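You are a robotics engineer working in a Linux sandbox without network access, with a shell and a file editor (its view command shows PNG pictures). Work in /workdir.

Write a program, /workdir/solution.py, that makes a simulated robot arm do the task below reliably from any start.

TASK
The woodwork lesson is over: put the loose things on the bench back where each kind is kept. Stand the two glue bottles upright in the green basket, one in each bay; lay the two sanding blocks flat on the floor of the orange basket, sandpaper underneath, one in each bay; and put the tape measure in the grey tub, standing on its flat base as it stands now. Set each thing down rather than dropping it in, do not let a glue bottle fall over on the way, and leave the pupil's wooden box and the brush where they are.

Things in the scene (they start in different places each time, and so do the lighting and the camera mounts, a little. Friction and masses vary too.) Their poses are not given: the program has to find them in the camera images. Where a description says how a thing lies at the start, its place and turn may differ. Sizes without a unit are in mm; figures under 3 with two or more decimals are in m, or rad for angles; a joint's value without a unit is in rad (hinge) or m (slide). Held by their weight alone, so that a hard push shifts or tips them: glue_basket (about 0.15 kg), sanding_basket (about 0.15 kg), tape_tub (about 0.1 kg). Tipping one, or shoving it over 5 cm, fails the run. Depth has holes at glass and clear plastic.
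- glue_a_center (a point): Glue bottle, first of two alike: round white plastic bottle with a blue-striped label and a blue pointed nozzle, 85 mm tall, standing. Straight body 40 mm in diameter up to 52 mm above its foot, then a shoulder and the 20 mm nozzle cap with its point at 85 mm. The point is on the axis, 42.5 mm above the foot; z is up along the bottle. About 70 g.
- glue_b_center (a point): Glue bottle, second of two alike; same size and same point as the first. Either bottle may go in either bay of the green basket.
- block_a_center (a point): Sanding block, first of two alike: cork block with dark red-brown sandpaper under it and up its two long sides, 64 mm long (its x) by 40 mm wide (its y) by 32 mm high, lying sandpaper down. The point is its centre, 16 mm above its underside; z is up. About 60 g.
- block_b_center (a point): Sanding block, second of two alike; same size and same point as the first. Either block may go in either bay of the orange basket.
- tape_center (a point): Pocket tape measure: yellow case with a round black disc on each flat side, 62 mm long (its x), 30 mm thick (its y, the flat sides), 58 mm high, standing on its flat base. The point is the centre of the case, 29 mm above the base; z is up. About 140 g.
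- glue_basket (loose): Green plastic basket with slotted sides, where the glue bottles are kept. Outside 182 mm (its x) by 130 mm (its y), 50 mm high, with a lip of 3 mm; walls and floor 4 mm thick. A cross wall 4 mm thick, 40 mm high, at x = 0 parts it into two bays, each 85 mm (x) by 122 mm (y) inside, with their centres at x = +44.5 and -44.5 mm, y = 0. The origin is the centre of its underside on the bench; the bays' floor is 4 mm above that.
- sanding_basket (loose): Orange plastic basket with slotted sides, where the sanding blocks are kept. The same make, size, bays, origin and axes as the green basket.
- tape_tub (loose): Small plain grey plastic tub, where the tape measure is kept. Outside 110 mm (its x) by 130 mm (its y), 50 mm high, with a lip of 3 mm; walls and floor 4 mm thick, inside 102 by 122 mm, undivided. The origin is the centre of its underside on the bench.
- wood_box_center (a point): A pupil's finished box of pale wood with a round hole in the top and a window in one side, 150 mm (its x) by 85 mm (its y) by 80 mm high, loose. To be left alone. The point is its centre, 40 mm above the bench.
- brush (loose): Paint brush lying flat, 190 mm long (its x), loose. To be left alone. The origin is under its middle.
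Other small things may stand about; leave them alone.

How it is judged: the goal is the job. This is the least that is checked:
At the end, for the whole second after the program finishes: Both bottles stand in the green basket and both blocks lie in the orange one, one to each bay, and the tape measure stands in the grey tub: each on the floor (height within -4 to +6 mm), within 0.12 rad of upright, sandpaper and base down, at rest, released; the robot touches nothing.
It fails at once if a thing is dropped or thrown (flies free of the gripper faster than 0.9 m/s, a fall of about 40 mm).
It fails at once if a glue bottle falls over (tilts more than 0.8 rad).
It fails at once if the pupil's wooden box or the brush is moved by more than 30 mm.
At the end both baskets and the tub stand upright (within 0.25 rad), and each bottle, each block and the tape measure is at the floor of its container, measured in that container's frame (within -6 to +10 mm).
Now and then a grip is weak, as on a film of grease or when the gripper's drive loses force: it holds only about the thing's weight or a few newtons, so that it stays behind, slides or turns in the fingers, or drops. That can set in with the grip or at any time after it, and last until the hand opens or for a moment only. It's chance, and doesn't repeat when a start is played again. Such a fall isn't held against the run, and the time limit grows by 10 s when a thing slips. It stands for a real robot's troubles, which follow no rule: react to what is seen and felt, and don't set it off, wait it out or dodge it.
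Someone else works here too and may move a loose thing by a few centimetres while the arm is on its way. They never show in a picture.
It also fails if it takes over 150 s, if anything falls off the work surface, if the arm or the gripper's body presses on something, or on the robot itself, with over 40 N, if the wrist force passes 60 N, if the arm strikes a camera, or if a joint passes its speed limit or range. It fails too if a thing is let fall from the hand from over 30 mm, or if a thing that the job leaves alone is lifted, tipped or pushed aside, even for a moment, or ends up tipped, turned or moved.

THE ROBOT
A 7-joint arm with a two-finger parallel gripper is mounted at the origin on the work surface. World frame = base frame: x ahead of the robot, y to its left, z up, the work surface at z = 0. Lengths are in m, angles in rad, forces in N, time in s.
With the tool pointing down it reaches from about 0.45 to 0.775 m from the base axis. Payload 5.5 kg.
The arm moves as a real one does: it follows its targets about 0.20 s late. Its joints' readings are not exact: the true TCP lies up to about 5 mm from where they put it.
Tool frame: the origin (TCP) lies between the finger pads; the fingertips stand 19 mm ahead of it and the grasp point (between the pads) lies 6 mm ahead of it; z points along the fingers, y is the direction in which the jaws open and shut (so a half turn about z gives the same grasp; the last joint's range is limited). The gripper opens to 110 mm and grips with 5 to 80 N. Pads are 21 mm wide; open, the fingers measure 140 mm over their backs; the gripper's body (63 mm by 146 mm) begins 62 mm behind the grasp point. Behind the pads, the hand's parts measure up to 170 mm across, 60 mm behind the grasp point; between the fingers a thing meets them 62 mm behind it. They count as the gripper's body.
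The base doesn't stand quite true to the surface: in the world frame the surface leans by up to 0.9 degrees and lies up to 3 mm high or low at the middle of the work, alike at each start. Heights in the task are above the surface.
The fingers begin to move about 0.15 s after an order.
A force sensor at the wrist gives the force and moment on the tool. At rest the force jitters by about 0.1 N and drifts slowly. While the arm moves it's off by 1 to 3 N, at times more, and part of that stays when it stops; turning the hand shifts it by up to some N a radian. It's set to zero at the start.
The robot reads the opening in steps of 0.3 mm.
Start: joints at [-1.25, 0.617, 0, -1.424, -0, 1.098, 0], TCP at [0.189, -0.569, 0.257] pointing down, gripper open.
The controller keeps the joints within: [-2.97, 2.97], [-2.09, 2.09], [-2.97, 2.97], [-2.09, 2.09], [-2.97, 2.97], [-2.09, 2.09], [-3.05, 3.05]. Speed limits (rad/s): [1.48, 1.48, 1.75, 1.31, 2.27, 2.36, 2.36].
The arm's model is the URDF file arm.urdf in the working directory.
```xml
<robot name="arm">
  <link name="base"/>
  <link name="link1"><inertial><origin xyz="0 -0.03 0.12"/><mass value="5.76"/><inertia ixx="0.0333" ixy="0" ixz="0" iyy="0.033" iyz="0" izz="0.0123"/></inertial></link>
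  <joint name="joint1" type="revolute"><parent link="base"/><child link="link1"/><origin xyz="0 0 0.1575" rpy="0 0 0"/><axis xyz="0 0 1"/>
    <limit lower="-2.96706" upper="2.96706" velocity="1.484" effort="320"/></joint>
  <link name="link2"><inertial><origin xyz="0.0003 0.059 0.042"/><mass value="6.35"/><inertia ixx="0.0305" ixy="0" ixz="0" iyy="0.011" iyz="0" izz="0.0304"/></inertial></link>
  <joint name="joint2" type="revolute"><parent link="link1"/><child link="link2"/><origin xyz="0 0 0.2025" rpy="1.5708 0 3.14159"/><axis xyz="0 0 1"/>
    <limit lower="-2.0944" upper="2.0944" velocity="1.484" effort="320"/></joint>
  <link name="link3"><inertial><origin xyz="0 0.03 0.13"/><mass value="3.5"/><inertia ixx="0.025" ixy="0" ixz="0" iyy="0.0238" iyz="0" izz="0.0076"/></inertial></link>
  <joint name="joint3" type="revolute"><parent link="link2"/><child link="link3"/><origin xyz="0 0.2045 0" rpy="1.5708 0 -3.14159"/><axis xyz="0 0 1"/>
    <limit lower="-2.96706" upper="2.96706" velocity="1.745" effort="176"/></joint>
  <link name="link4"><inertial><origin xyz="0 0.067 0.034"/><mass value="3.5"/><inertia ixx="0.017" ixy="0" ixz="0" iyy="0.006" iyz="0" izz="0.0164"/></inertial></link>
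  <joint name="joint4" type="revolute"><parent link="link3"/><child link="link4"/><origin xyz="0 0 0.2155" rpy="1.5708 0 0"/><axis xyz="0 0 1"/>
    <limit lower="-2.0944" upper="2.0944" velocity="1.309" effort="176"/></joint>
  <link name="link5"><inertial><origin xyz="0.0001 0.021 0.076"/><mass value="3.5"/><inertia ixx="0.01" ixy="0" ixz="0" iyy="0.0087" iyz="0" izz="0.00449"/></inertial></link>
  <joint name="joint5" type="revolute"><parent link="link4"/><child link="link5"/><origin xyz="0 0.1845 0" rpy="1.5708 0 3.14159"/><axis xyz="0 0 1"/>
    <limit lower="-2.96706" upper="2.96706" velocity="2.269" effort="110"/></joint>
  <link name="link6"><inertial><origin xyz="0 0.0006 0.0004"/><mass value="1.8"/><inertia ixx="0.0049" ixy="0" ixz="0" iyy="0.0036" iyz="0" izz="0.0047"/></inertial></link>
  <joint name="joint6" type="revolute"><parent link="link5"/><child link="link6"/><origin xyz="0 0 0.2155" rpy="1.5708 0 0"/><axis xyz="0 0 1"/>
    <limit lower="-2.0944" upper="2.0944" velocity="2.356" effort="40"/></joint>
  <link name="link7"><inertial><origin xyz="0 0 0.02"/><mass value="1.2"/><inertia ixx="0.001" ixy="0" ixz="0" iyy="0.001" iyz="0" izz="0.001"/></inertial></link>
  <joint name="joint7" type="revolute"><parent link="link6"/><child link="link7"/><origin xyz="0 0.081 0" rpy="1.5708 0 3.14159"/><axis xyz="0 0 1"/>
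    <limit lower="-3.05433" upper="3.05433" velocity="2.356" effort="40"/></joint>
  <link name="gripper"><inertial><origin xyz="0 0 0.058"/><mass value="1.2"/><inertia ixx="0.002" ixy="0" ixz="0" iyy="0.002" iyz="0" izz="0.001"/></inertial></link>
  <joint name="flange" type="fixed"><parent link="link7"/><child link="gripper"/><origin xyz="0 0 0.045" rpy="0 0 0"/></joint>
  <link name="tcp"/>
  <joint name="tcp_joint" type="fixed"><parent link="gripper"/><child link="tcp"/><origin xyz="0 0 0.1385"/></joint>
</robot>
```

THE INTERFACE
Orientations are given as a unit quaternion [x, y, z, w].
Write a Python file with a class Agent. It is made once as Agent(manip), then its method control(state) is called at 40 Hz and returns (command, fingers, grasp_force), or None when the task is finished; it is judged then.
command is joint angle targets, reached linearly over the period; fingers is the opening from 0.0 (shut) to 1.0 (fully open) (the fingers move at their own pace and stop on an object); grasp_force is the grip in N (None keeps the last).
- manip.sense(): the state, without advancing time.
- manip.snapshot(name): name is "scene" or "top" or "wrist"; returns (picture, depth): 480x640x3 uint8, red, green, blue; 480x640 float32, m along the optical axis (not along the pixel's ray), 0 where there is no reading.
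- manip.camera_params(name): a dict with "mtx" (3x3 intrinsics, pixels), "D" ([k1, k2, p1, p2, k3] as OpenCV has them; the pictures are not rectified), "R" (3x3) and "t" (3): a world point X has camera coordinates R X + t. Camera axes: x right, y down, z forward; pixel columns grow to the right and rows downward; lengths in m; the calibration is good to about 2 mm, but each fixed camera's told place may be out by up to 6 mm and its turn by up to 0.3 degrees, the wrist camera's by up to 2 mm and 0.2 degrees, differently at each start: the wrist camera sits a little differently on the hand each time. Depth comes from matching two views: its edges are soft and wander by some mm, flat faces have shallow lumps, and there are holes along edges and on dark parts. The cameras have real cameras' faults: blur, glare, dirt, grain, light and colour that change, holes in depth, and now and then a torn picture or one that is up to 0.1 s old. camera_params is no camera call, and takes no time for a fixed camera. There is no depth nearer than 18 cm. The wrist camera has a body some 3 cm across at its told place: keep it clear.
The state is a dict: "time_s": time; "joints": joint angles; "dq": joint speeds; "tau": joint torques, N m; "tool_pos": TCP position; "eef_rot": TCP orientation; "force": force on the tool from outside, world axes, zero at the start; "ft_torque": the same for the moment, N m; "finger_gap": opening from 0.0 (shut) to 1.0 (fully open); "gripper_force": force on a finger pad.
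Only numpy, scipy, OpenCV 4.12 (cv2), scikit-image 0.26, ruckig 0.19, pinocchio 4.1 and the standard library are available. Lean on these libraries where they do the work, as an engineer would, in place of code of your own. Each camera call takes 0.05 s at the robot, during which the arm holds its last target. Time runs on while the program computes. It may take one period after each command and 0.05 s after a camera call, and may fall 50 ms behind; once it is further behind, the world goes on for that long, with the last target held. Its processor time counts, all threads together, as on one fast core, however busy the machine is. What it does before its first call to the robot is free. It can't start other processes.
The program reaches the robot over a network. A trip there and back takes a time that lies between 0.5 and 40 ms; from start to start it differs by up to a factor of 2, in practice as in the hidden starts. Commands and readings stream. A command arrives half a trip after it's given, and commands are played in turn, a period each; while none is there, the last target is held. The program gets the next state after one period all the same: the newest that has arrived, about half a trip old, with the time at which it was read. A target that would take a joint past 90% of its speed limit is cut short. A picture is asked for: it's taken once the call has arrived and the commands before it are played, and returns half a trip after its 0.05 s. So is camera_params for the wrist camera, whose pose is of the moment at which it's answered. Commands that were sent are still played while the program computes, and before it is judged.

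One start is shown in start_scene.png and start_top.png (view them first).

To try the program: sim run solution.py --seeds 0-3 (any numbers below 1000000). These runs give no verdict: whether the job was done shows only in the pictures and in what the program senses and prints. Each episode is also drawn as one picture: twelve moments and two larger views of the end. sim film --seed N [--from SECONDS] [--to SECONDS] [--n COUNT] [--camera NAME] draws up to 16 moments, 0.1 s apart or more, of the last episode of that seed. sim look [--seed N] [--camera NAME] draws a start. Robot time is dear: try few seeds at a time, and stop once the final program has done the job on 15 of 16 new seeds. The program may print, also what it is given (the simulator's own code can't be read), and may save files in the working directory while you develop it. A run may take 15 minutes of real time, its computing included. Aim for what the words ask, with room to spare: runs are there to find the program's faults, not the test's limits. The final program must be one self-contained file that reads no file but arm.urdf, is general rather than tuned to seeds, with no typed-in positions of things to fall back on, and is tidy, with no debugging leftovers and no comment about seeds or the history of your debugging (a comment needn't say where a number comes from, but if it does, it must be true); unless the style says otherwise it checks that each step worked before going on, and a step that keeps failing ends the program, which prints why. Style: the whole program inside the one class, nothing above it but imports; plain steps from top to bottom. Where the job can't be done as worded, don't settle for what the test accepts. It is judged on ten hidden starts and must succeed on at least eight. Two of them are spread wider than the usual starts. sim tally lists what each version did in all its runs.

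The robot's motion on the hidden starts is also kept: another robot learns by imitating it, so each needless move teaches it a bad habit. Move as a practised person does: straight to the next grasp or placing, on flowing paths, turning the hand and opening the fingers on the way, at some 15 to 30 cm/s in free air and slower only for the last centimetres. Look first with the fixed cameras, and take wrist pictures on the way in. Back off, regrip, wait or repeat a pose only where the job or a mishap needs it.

View /workdir/start_scene.png

View /workdir/start_top.png

```bash
cd /workdir; ls -la; sim --help; sim run --help; sim look --help; sim film --help; nproc; python3 -c "import matplotlib; print(1)"
```

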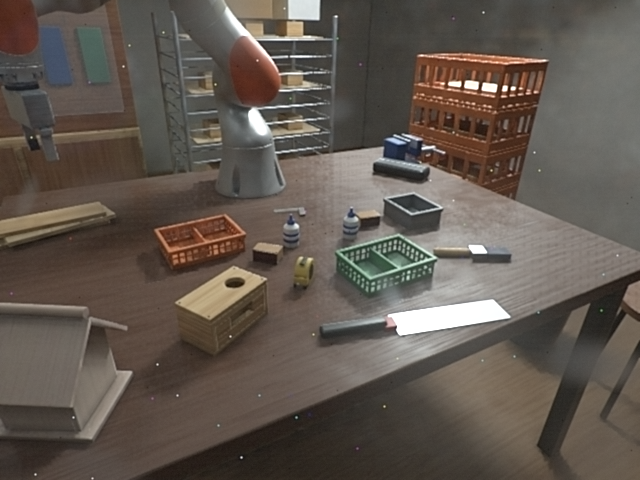

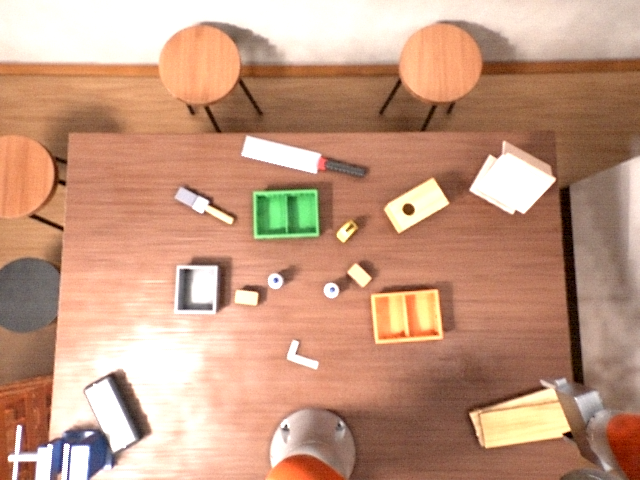

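```text
total 844
drwxr-xr-x  3 agent agent   4096 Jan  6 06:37 .
drwxr-xr-x 23 root  root    4096 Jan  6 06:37 ..
-rw-r--r--  1 agent agent   3287 Jan  1  1970 arm.urdf
drwxr-xr-x  2 agent agent   4096 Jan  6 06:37 pics
-rw-r--r--  1 agent agent 384078 Jan  1  1970 start_scene.png
-rw-r--r--  1 agent agent 460277 Jan  1  1970 start_top.png
usage: sim [-h] {run,look,film,tally} ...

positional arguments:
  {run,look,film,tally}

options:
  -h, --help            show this help message and exit
usage: sim run [-h] [--seeds SEEDS] [--film] program

positional arguments:
  program

options:
  -h, --help     show this help message and exit
  --seeds SEEDS
  --film
usage: sim look [-h] [--seed SEED] [--camera CAMERA]

options:
  -h, --help       show this help message and exit
  --seed SEED
  --camera CAMERA
usage: sim film [-h] [--seed SEED] [--from START] [--to STOP] [--n N]
                [--camera CAMERA]

options:
  -h, --help       show this help message and exit
  --seed SEED
  --from START
  --to STOP
  --n N
  --camera CAMERA
4
Traceback (most recent call last):
  File "<string>", line 1, in <module>
    import matplotlib; print(1)
    ^^^^^^^^^^^^^^^^^
ModuleNotFoundError: No module named 'matplotlib'
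```

```bash
cd /workdir; mkdir -p data; cat > cap.py <<'E'
import numpy as np, pickle, time, os
class Agent:
    def __init__(s, m):
        s.m=m; d={}
        for n in ('top','scene','wrist'):
            d[n]=[m.snapshot(n) for _ in range(3)]
            d[n+'_p']=m.camera_params(n)
        d['state']=m.sense()
        k=len(os.listdir('data'))
        pickle.dump(d,open('data/cap_%d_%d.pkl'%(k,os.getpid()),'wb'))
        print(k,os.getpid(),d['state'],d['top_p'],d['scene_p'],d['wrist_p'])
    def control(s,st): return None
E
time sim run cap.py --seeds 0-1; ls data pics; sim tally
```

```text
seed 0: ran (1.94 s)
  peaks (forces smoothed over 0.04 s; joint_speed as a share of its limit): {'wrist_N': 0.03, 'joint_speed': 0.0}
  printed:
    0 929 {'time_s': 0.6333, 'joints': array([-1.24998536e+00,  6.17268137e-01, -7.02904893e-06, -1.42437750e+00,
            2.40932657e-05,  1.09832697e+00, -3.25985060e-06]), 'dq': array([-1.01472703e-03,  9.03070553e-04,  6.11083470e-04, -1.70942879e-04,
            6.68046557e-04, -4.00290688e-05, -7.44391638e-04]), 'tau': array([-5.04390545e-01, -6.06253877e+01, -7.83818916e-01,  2.44824399e+01,
           -6.66552169e-01,  3.48653511e-02, -1.71067495e-03]), 'tool_pos': array([ 0.18920406, -0.5693892 ,  0.25653736]), 'eef_rot': array([ 5.85096586e-01,  8.10963211e-01, -4.66887762e-04,  6.61989293e-04]), 'force': array([-0.04801178,  0.00510445, -0.02740983]), 'ft_torque': array([-0.00557041,  0.00829059, -0.00035461]), 'gripper_force': 0.0, 'finger_gap': 1.0007239819004525} {'mtx': array([[399.5,   0. , 321.1],
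           [  0. , 399.5, 248.5],
           [  0. ,   0. ,   1. ]]), 'D': array([0.0338, 0.    , 0.    , 0.    , 0.    ]), 'R': array([[-0.00741648, -0.99992253,  0.00999676],
           [-0.99396803,  0.00627768, -0.10949037],
           [ 0.10941913, -0.0107485 , -0.99393759]]), 't': array([-0.03749292,  0.57670406,  1.13629873])} {'mtx': array([[427.70666667,   0.        , 319.5       ],
           [  0.        , 427.70666667, 239.5       ],
           [  0.        ,   0.        ,   1.        ]]), 'D': array([-0.05,  0.06,  0.  ,  0.  ,  0.  ]), 'R': array([[ 0.47385413,  0.88059898,  0.00277648],
           [ 0.44042161, -0.23426016, -0.86668967],
           [-0.76255562,  0.4119073 , -0.49883996]]), 't': array([-0.24280258, -0.20691565,  1.46287826])} {'mtx': array([[432.4,   0. , 320.5],
           [  0. , 432.2, 239.9],
           [  0. ,   0. ,   1. ]]), 'D': array([-0.028 ,  0.0185,  0.    ,  0.    ,  0.    ]), 'R': array([[-9.48668525e-01, -3.16272031e-01, -1.78577715e-04],
           [-3.02447814e-01,  9.07036925e-01,  2.92932308e-01],
           [-9.24843194e-02,  2.77949671e-01, -9.56133166e-01]]), 't': array([0.00376222, 0.5358739 , 0.55603214])}
seed 1: ran (2.06 s)
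  peaks (forces smoothed over 0.04 s; joint_speed as a share of its limit): {'wrist_N': 0.03, 'joint_speed': 0.0}
  printed:
    1 930 {'time_s': 0.7417, 'joints': array([-1.25001301e+00,  6.17275728e-01,  3.37992745e-05, -1.42435722e+00,
            1.74245927e-05,  1.09832584e+00,  2.58022365e-06]), 'dq': array([ 0.00312945, -0.00057777,  0.000843  ,  0.0033638 , -0.00034768,
            0.00033393,  0.00142107]), 'tau': array([-5.47785329e-01, -6.05797624e+01, -7.56981031e-01,  2.44703730e+01,
           -6.58286761e-01,  5.93626636e-02,  1.28677894e-02]), 'tool_pos': array([ 0.1892108 , -0.56939597,  0.25654004]), 'eef_rot': array([ 5.85095440e-01,  8.10964031e-01, -4.63751474e-04,  6.72768793e-04]), 'force': array([ 0.0193491 , -0.06330931,  0.06245926]), 'ft_torque': array([ 0.01154274, -0.00194385,  0.00271349]), 'gripper_force': 0.0, 'finger_gap': 1.0007239819004525} {'mtx': array([[399.5,   0. , 321.1],
           [  0. , 399.5, 248.5],
           [  0. ,   0. ,   1. ]]), 'D': array([0.0338, 0.    , 0.    , 0.    , 0.    ]), 'R': array([[-0.0200995 , -0.99978587,  0.00492156],
           [-0.99270363,  0.01937126, -0.11901366],
           [ 0.11889284, -0.00727776, -0.99288042]]), 't': array([-0.01546506,  0.57251235,  1.153692  ])} {'mtx': array([[427.70666667,   0.        , 319.5       ],
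           [  0.        , 427.70666667, 239.5       ],
           [  0.        ,   0.        ,   1.        ]]), 'D': array([-0.05,  0.06,  0.  ,  0.  ,  0.  ]), 'R': array([[ 0.4962703 ,  0.86813283,  0.00782227],
           [ 0.40917413, -0.22593981, -0.88404057],
           [-0.76569728,  0.44192375, -0.46734471]]), 't': array([-0.26311841, -0.19239297,  1.45705095])} {'mtx': array([[432.4,   0. , 320.5],
           [  0. , 432.2, 239.9],
           [  0. ,   0. ,   1. ]]), 'D': array([-0.028 ,  0.0185,  0.    ,  0.    ,  0.    ]), 'R': array([[-9.48668609e-01, -3.16271779e-01, -1.78662996e-04],
           [-3.02447592e-01,  9.07036981e-01,  2.92932364e-01],
           [-9.24841862e-02,  2.77949775e-01, -9.56133149e-01]]), 't': array([0.00376333, 0.53587378, 0.55603266])}
2 run
data:
cap_0_929.pkl
cap_1_930.pkl

pics:
version 1, cap.py: 2 runs, on seeds 0-1; peak wrist force 0 N, highest fall 0 mm, largest shift of a thing to be left alone 0 mm
The program as it stands hasn't run.

real	0m5.246s
user	0m0.016s
sys	0m0.008s
```

```bash
cd /workdir; sim run cap.py --seeds 2-23 | grep -E "^seed|^    [0-9]+ [0-9]+ " | cut -c1-30; ls data; cat > v.py <<'E'
import pickle,glob,cv2,numpy as np
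fs=sorted(glob.glob('data/cap_*'),key=lambda f:int(f.split('_')[1]))
D=[pickle.load(open(f,'rb')) for f in fs]
for cam in('top','scene'):
  for p in range(2):
    ims=[d[cam][0][0][60:420,80:560,::-1] for d in D[p*12:p*12+12]]
    cv2.imwrite(f'pics/{cam}{p}.png',np.vstack([np.hstack(ims[i*4:i*4+4]) for i in range(3)]))
E
python3 v.py
```

View /workdir/pics/top0.png

View /workdir/pics/top1.png

View /workdir/pics/scene0.png

```text
seed 2: ran (2.01 s)
    5 1910 {'time_s': 0.7, 'jo
seed 3: ran (1.97 s)
    3 1914 {'time_s': 0.6583, 
seed 4: ran (2.02 s)
    2 1915 {'time_s': 0.7083, 
seed 5: ran (1.94 s)
    4 1912 {'time_s': 0.6333, 
seed 6: ran (2.07 s)
    8 3768 {'time_s': 0.7583, 
seed 7: ran (2.02 s)
    6 3771 {'time_s': 0.7167, 
seed 8: ran (2.02 s)
    7 3774 {'time_s': 0.7083, 
seed 9: ran (2.01 s)
    9 3777 {'time_s': 0.7, 'jo
seed 10: ran (1.95 s)
    12 5534 {'time_s': 0.6417,
seed 11: ran (1.96 s)
    10 5537 {'time_s': 0.65, '
seed 12: ran (1.94 s)
    11 5540 {'time_s': 0.6333,
seed 13: ran (1.96 s)
    13 5543 {'time_s': 0.65, '
seed 14: ran (1.93 s)
    15 7300 {'time_s': 0.625, 
seed 15: ran (2.06 s)
    14 7303 {'time_s': 0.7417,
seed 16: ran (1.96 s)
    16 7306 {'time_s': 0.65, '
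seed 17: ran (1.99 s)
    17 7309 {'time_s': 0.6833,
seed 18: ran (2.03 s)
    18 9047 {'time_s': 0.725, 
seed 19: ran (2.07 s)
    19 9069 {'time_s': 0.75, '
seed 20: ran (1.98 s)
    21 9072 {'time_s': 0.675, 
seed 21: ran (2.06 s)
    20 9075 {'time_s': 0.7417,
seed 22: ran (1.96 s)
    22 10733 {'time_s': 0.65, 
seed 23: ran (2.02 s)
    23 10789 {'time_s': 0.7167
cap_0_929.pkl
cap_10_5537.pkl
cap_11_5540.pkl
cap_12_5534.pkl
cap_13_5543.pkl
cap_14_7303.pkl
cap_15_7300.pkl
cap_16_7306.pkl
cap_17_7309.pkl
cap_18_9047.pkl
cap_19_9069.pkl
cap_1_930.pkl
cap_20_9075.pkl
cap_21_9072.pkl
cap_22_10733.pkl
cap_23_10789.pkl
cap_2_1915.pkl
cap_3_1914.pkl
cap_4_1912.pkl
cap_5_1910.pkl
cap_6_3771.pkl
cap_7_3774.pkl
cap_8_3768.pkl
cap_9_3777.pkl
```

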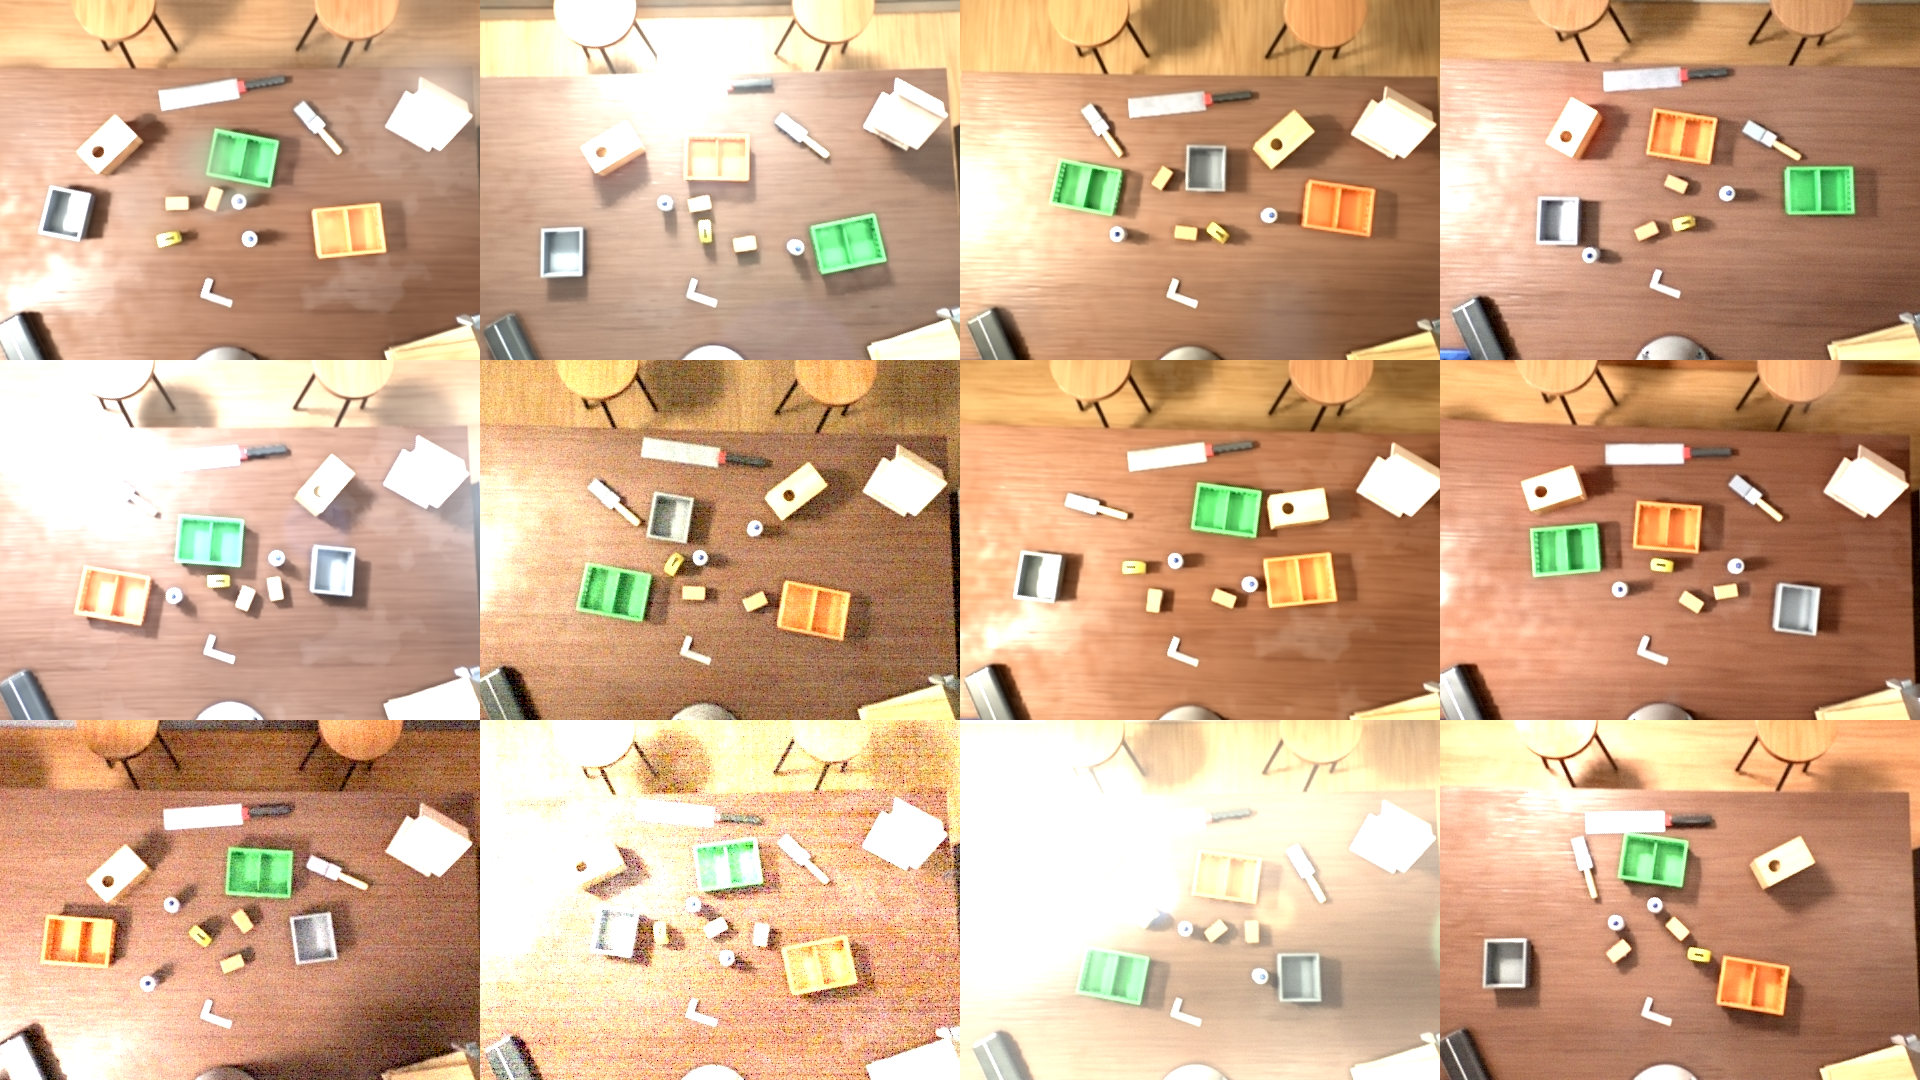

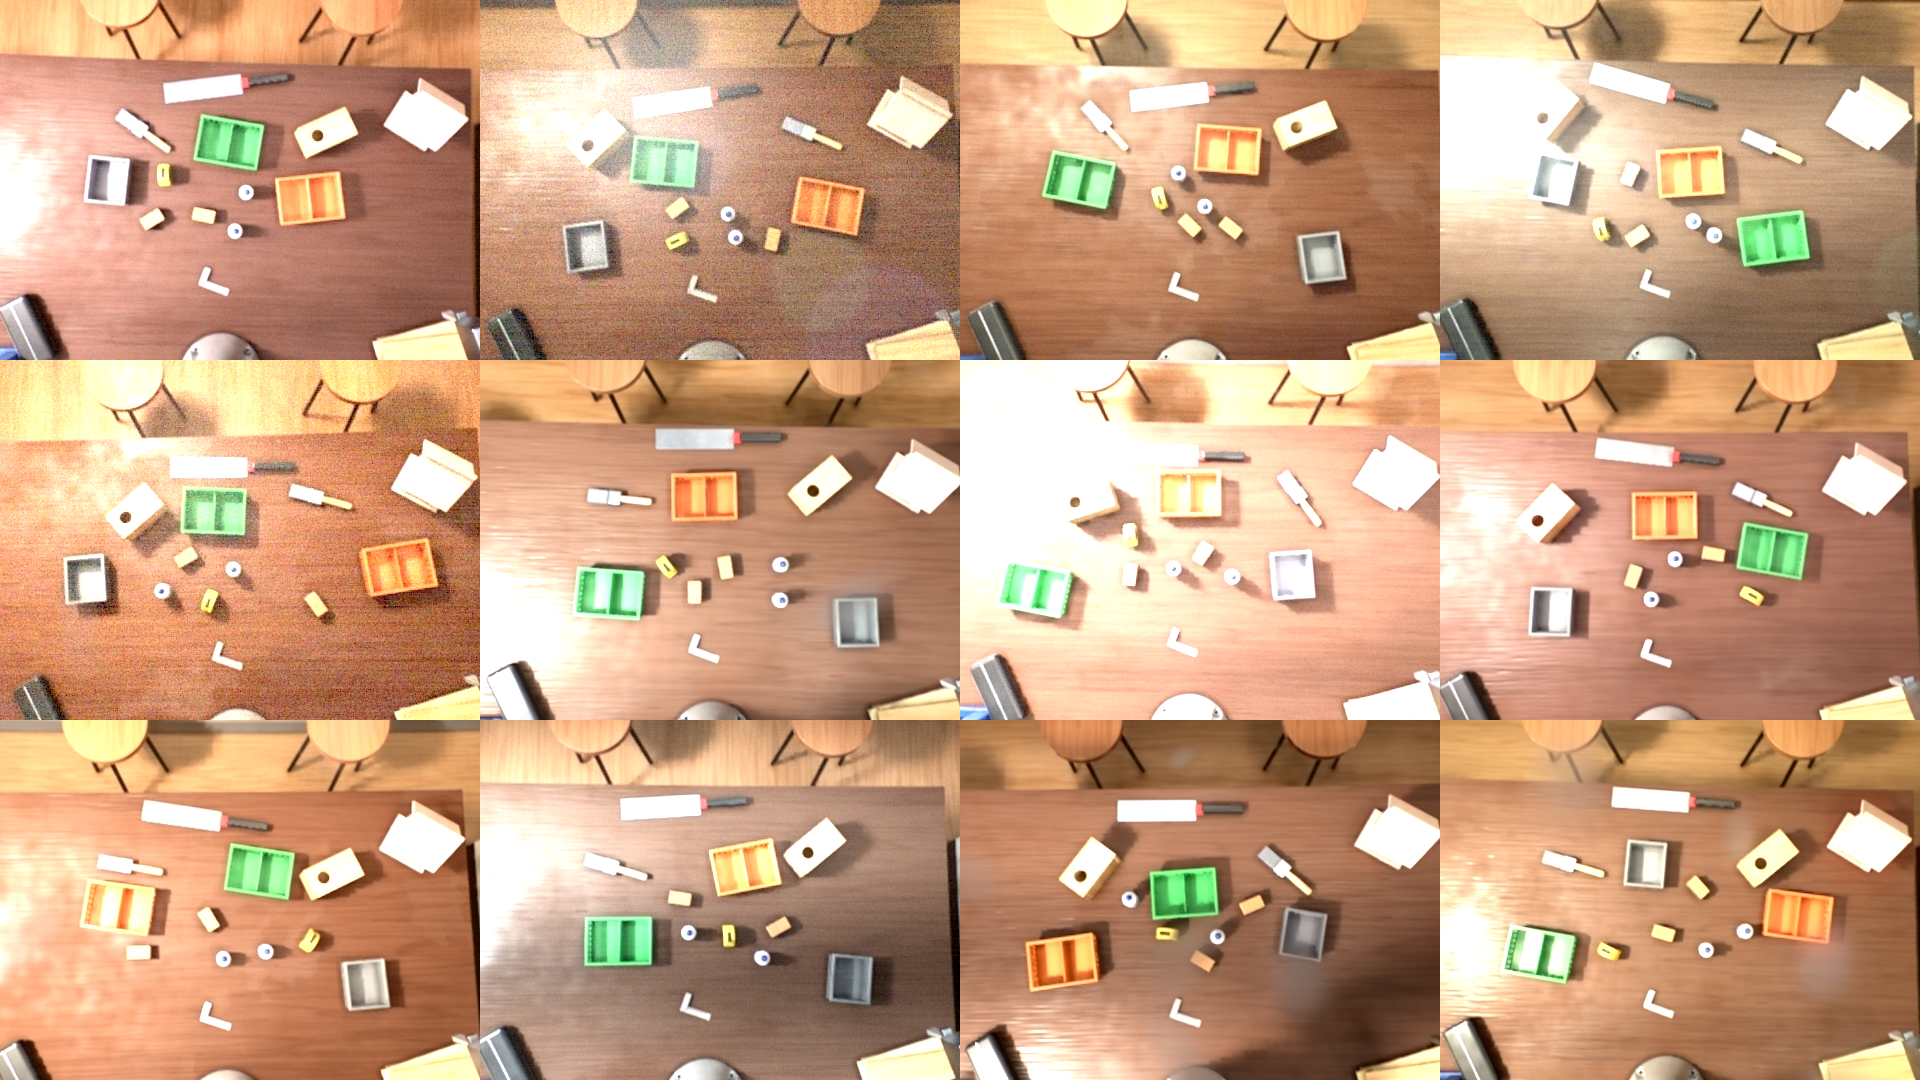

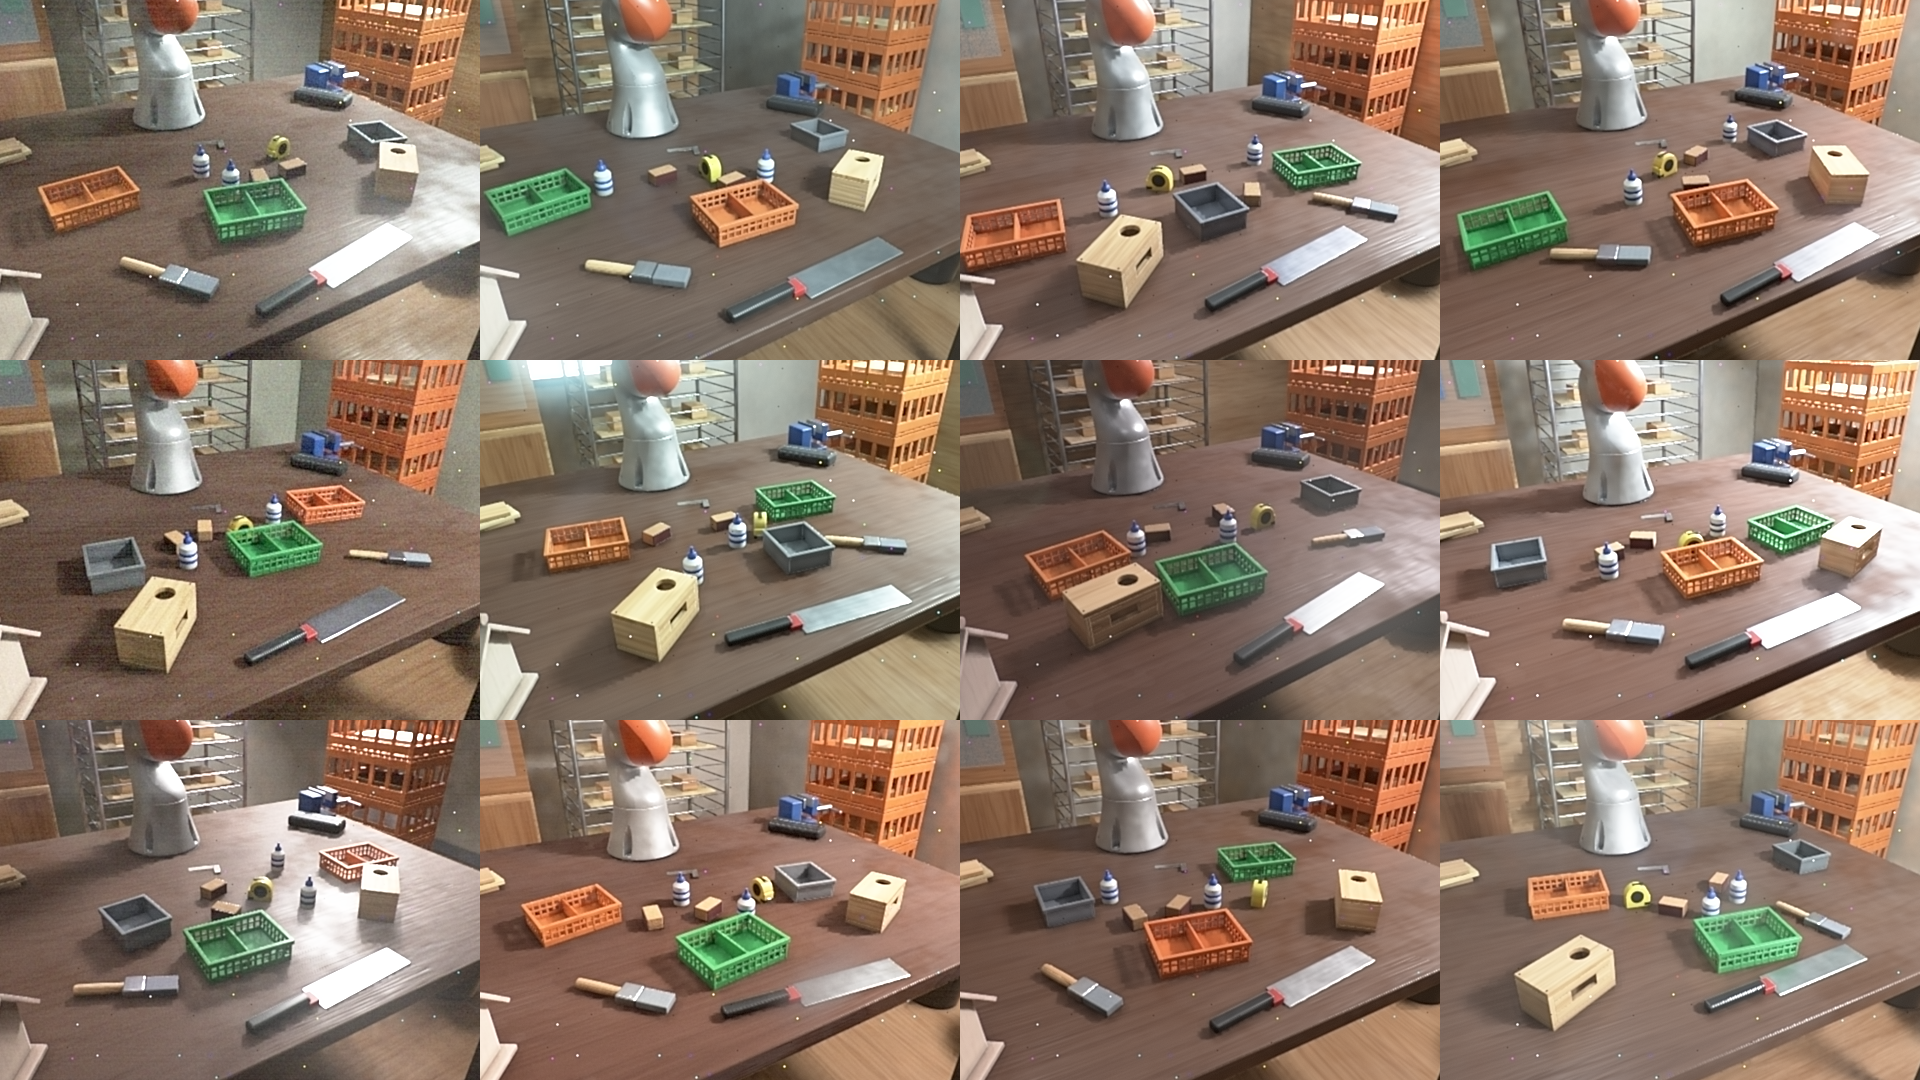

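```bash
cd /workdir; cat > u.py <<'E'
import pickle,glob,cv2,numpy as np
fs=sorted(glob.glob('data/cap_*'),key=lambda f:int(f.split('_')[1]))
def load(i): return pickle.load(open(fs[i],'rb'))
def cloud(dep,p):
    u,v=np.meshgrid(np.arange(640.),np.arange(480.))
    r=cv2.undistortPoints(np.stack([u,v],-1).reshape(-1,1,2),p['mtx'],p['D']).reshape(480,640,2)
    X=np.dstack([r*dep[...,None],dep]); return (X-p['t'])@p['R']
def hcol(z,valid,lo=-.01,hi=.09):
    im=cv2.applyColorMap((np.clip((z-lo)/(hi-lo),0,1)*255).astype(np.uint8),cv2.COLORMAP_TURBO); im[~valid]=0; return im
E
cat > v.py <<'E'
from u import *
ims=[]
for i in (0,4,10,18):
    d=load(i)
    for cam in('top','scene'):
        dep=d[cam][0][1];P=cloud(dep,d[cam+'_p'])
        ims.append(cv2.resize(hcol(P[...,2],dep>0)[150:370,100:520],None,fx=2.2,fy=2.2,interpolation=cv2.INTER_NEAREST))
        a=np.stack([x[1] for x in d[cam]])[:,200:330,150:450];ok=(a>0).all(0);print(cam,np.median(a.std(0)[ok]),ok.mean(),(a[0]>0).mean())
cv2.imwrite('pics/h.png',np.vstack([np.hstack(ims[i*2:i*2+2]) for i in range(4)]))
d=load(0);dep=d['wrist'][0][1]
cv2.imwrite('pics/w.png',np.hstack([d['wrist'][0][0][...,::-1],hcol(cloud(dep,d['wrist_p'])[...,2],dep>0)]))
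from scipy.spatial.transform import Rotation as Ro
s=d['state'];R=Ro.from_quat(s['eef_rot']).as_matrix();p=d['wrist_p']
print(R.T@(-p['R'].T@p['t']-s['tool_pos']),R.T@p['R'].T,R)
for c in('top','scene'):print(-d[c+'_p']['R'].T@d[c+'_p']['t'])
E
python3 v.py
```

View /workdir/pics/h.png

View /workdir/pics/w.png

```text
top 0.0018412913 0.9693846153846154 0.9895128205128205
scene 0.0020203018 0.9277179487179488 0.961
top 0.0019027388 0.967025641025641 0.9855897435897436
scene 0.0019211371 0.9080769230769231 0.9524871794871795
top 0.0019053039 0.971948717948718 0.9885897435897436
scene 0.001963799 0.9132820512820513 0.9538205128205128
top 0.0019131608 0.9714358974358974 0.9900256410256411
scene 0.0019663104 0.9074102564102564 0.9512820512820512
[-0.07543198  0.00436253 -0.11800718] [[-9.99394745e-04  9.55656832e-01  2.94480933e-01]
 [-9.99999487e-01 -1.00302020e-03 -1.38722470e-04]
 [ 1.62799249e-04 -2.94480921e-01  9.55657345e-01]] [[-3.15323094e-01  9.48984230e-01  5.27349055e-04]
 [ 9.48982993e-01  3.15323534e-01 -1.53191295e-03]
 [-1.62004680e-03  1.73977547e-05 -9.99998688e-01]]
[ 0.44861451 -0.02889688  1.19292837]
[ 1.32170916 -0.43723063  0.55108461]
```

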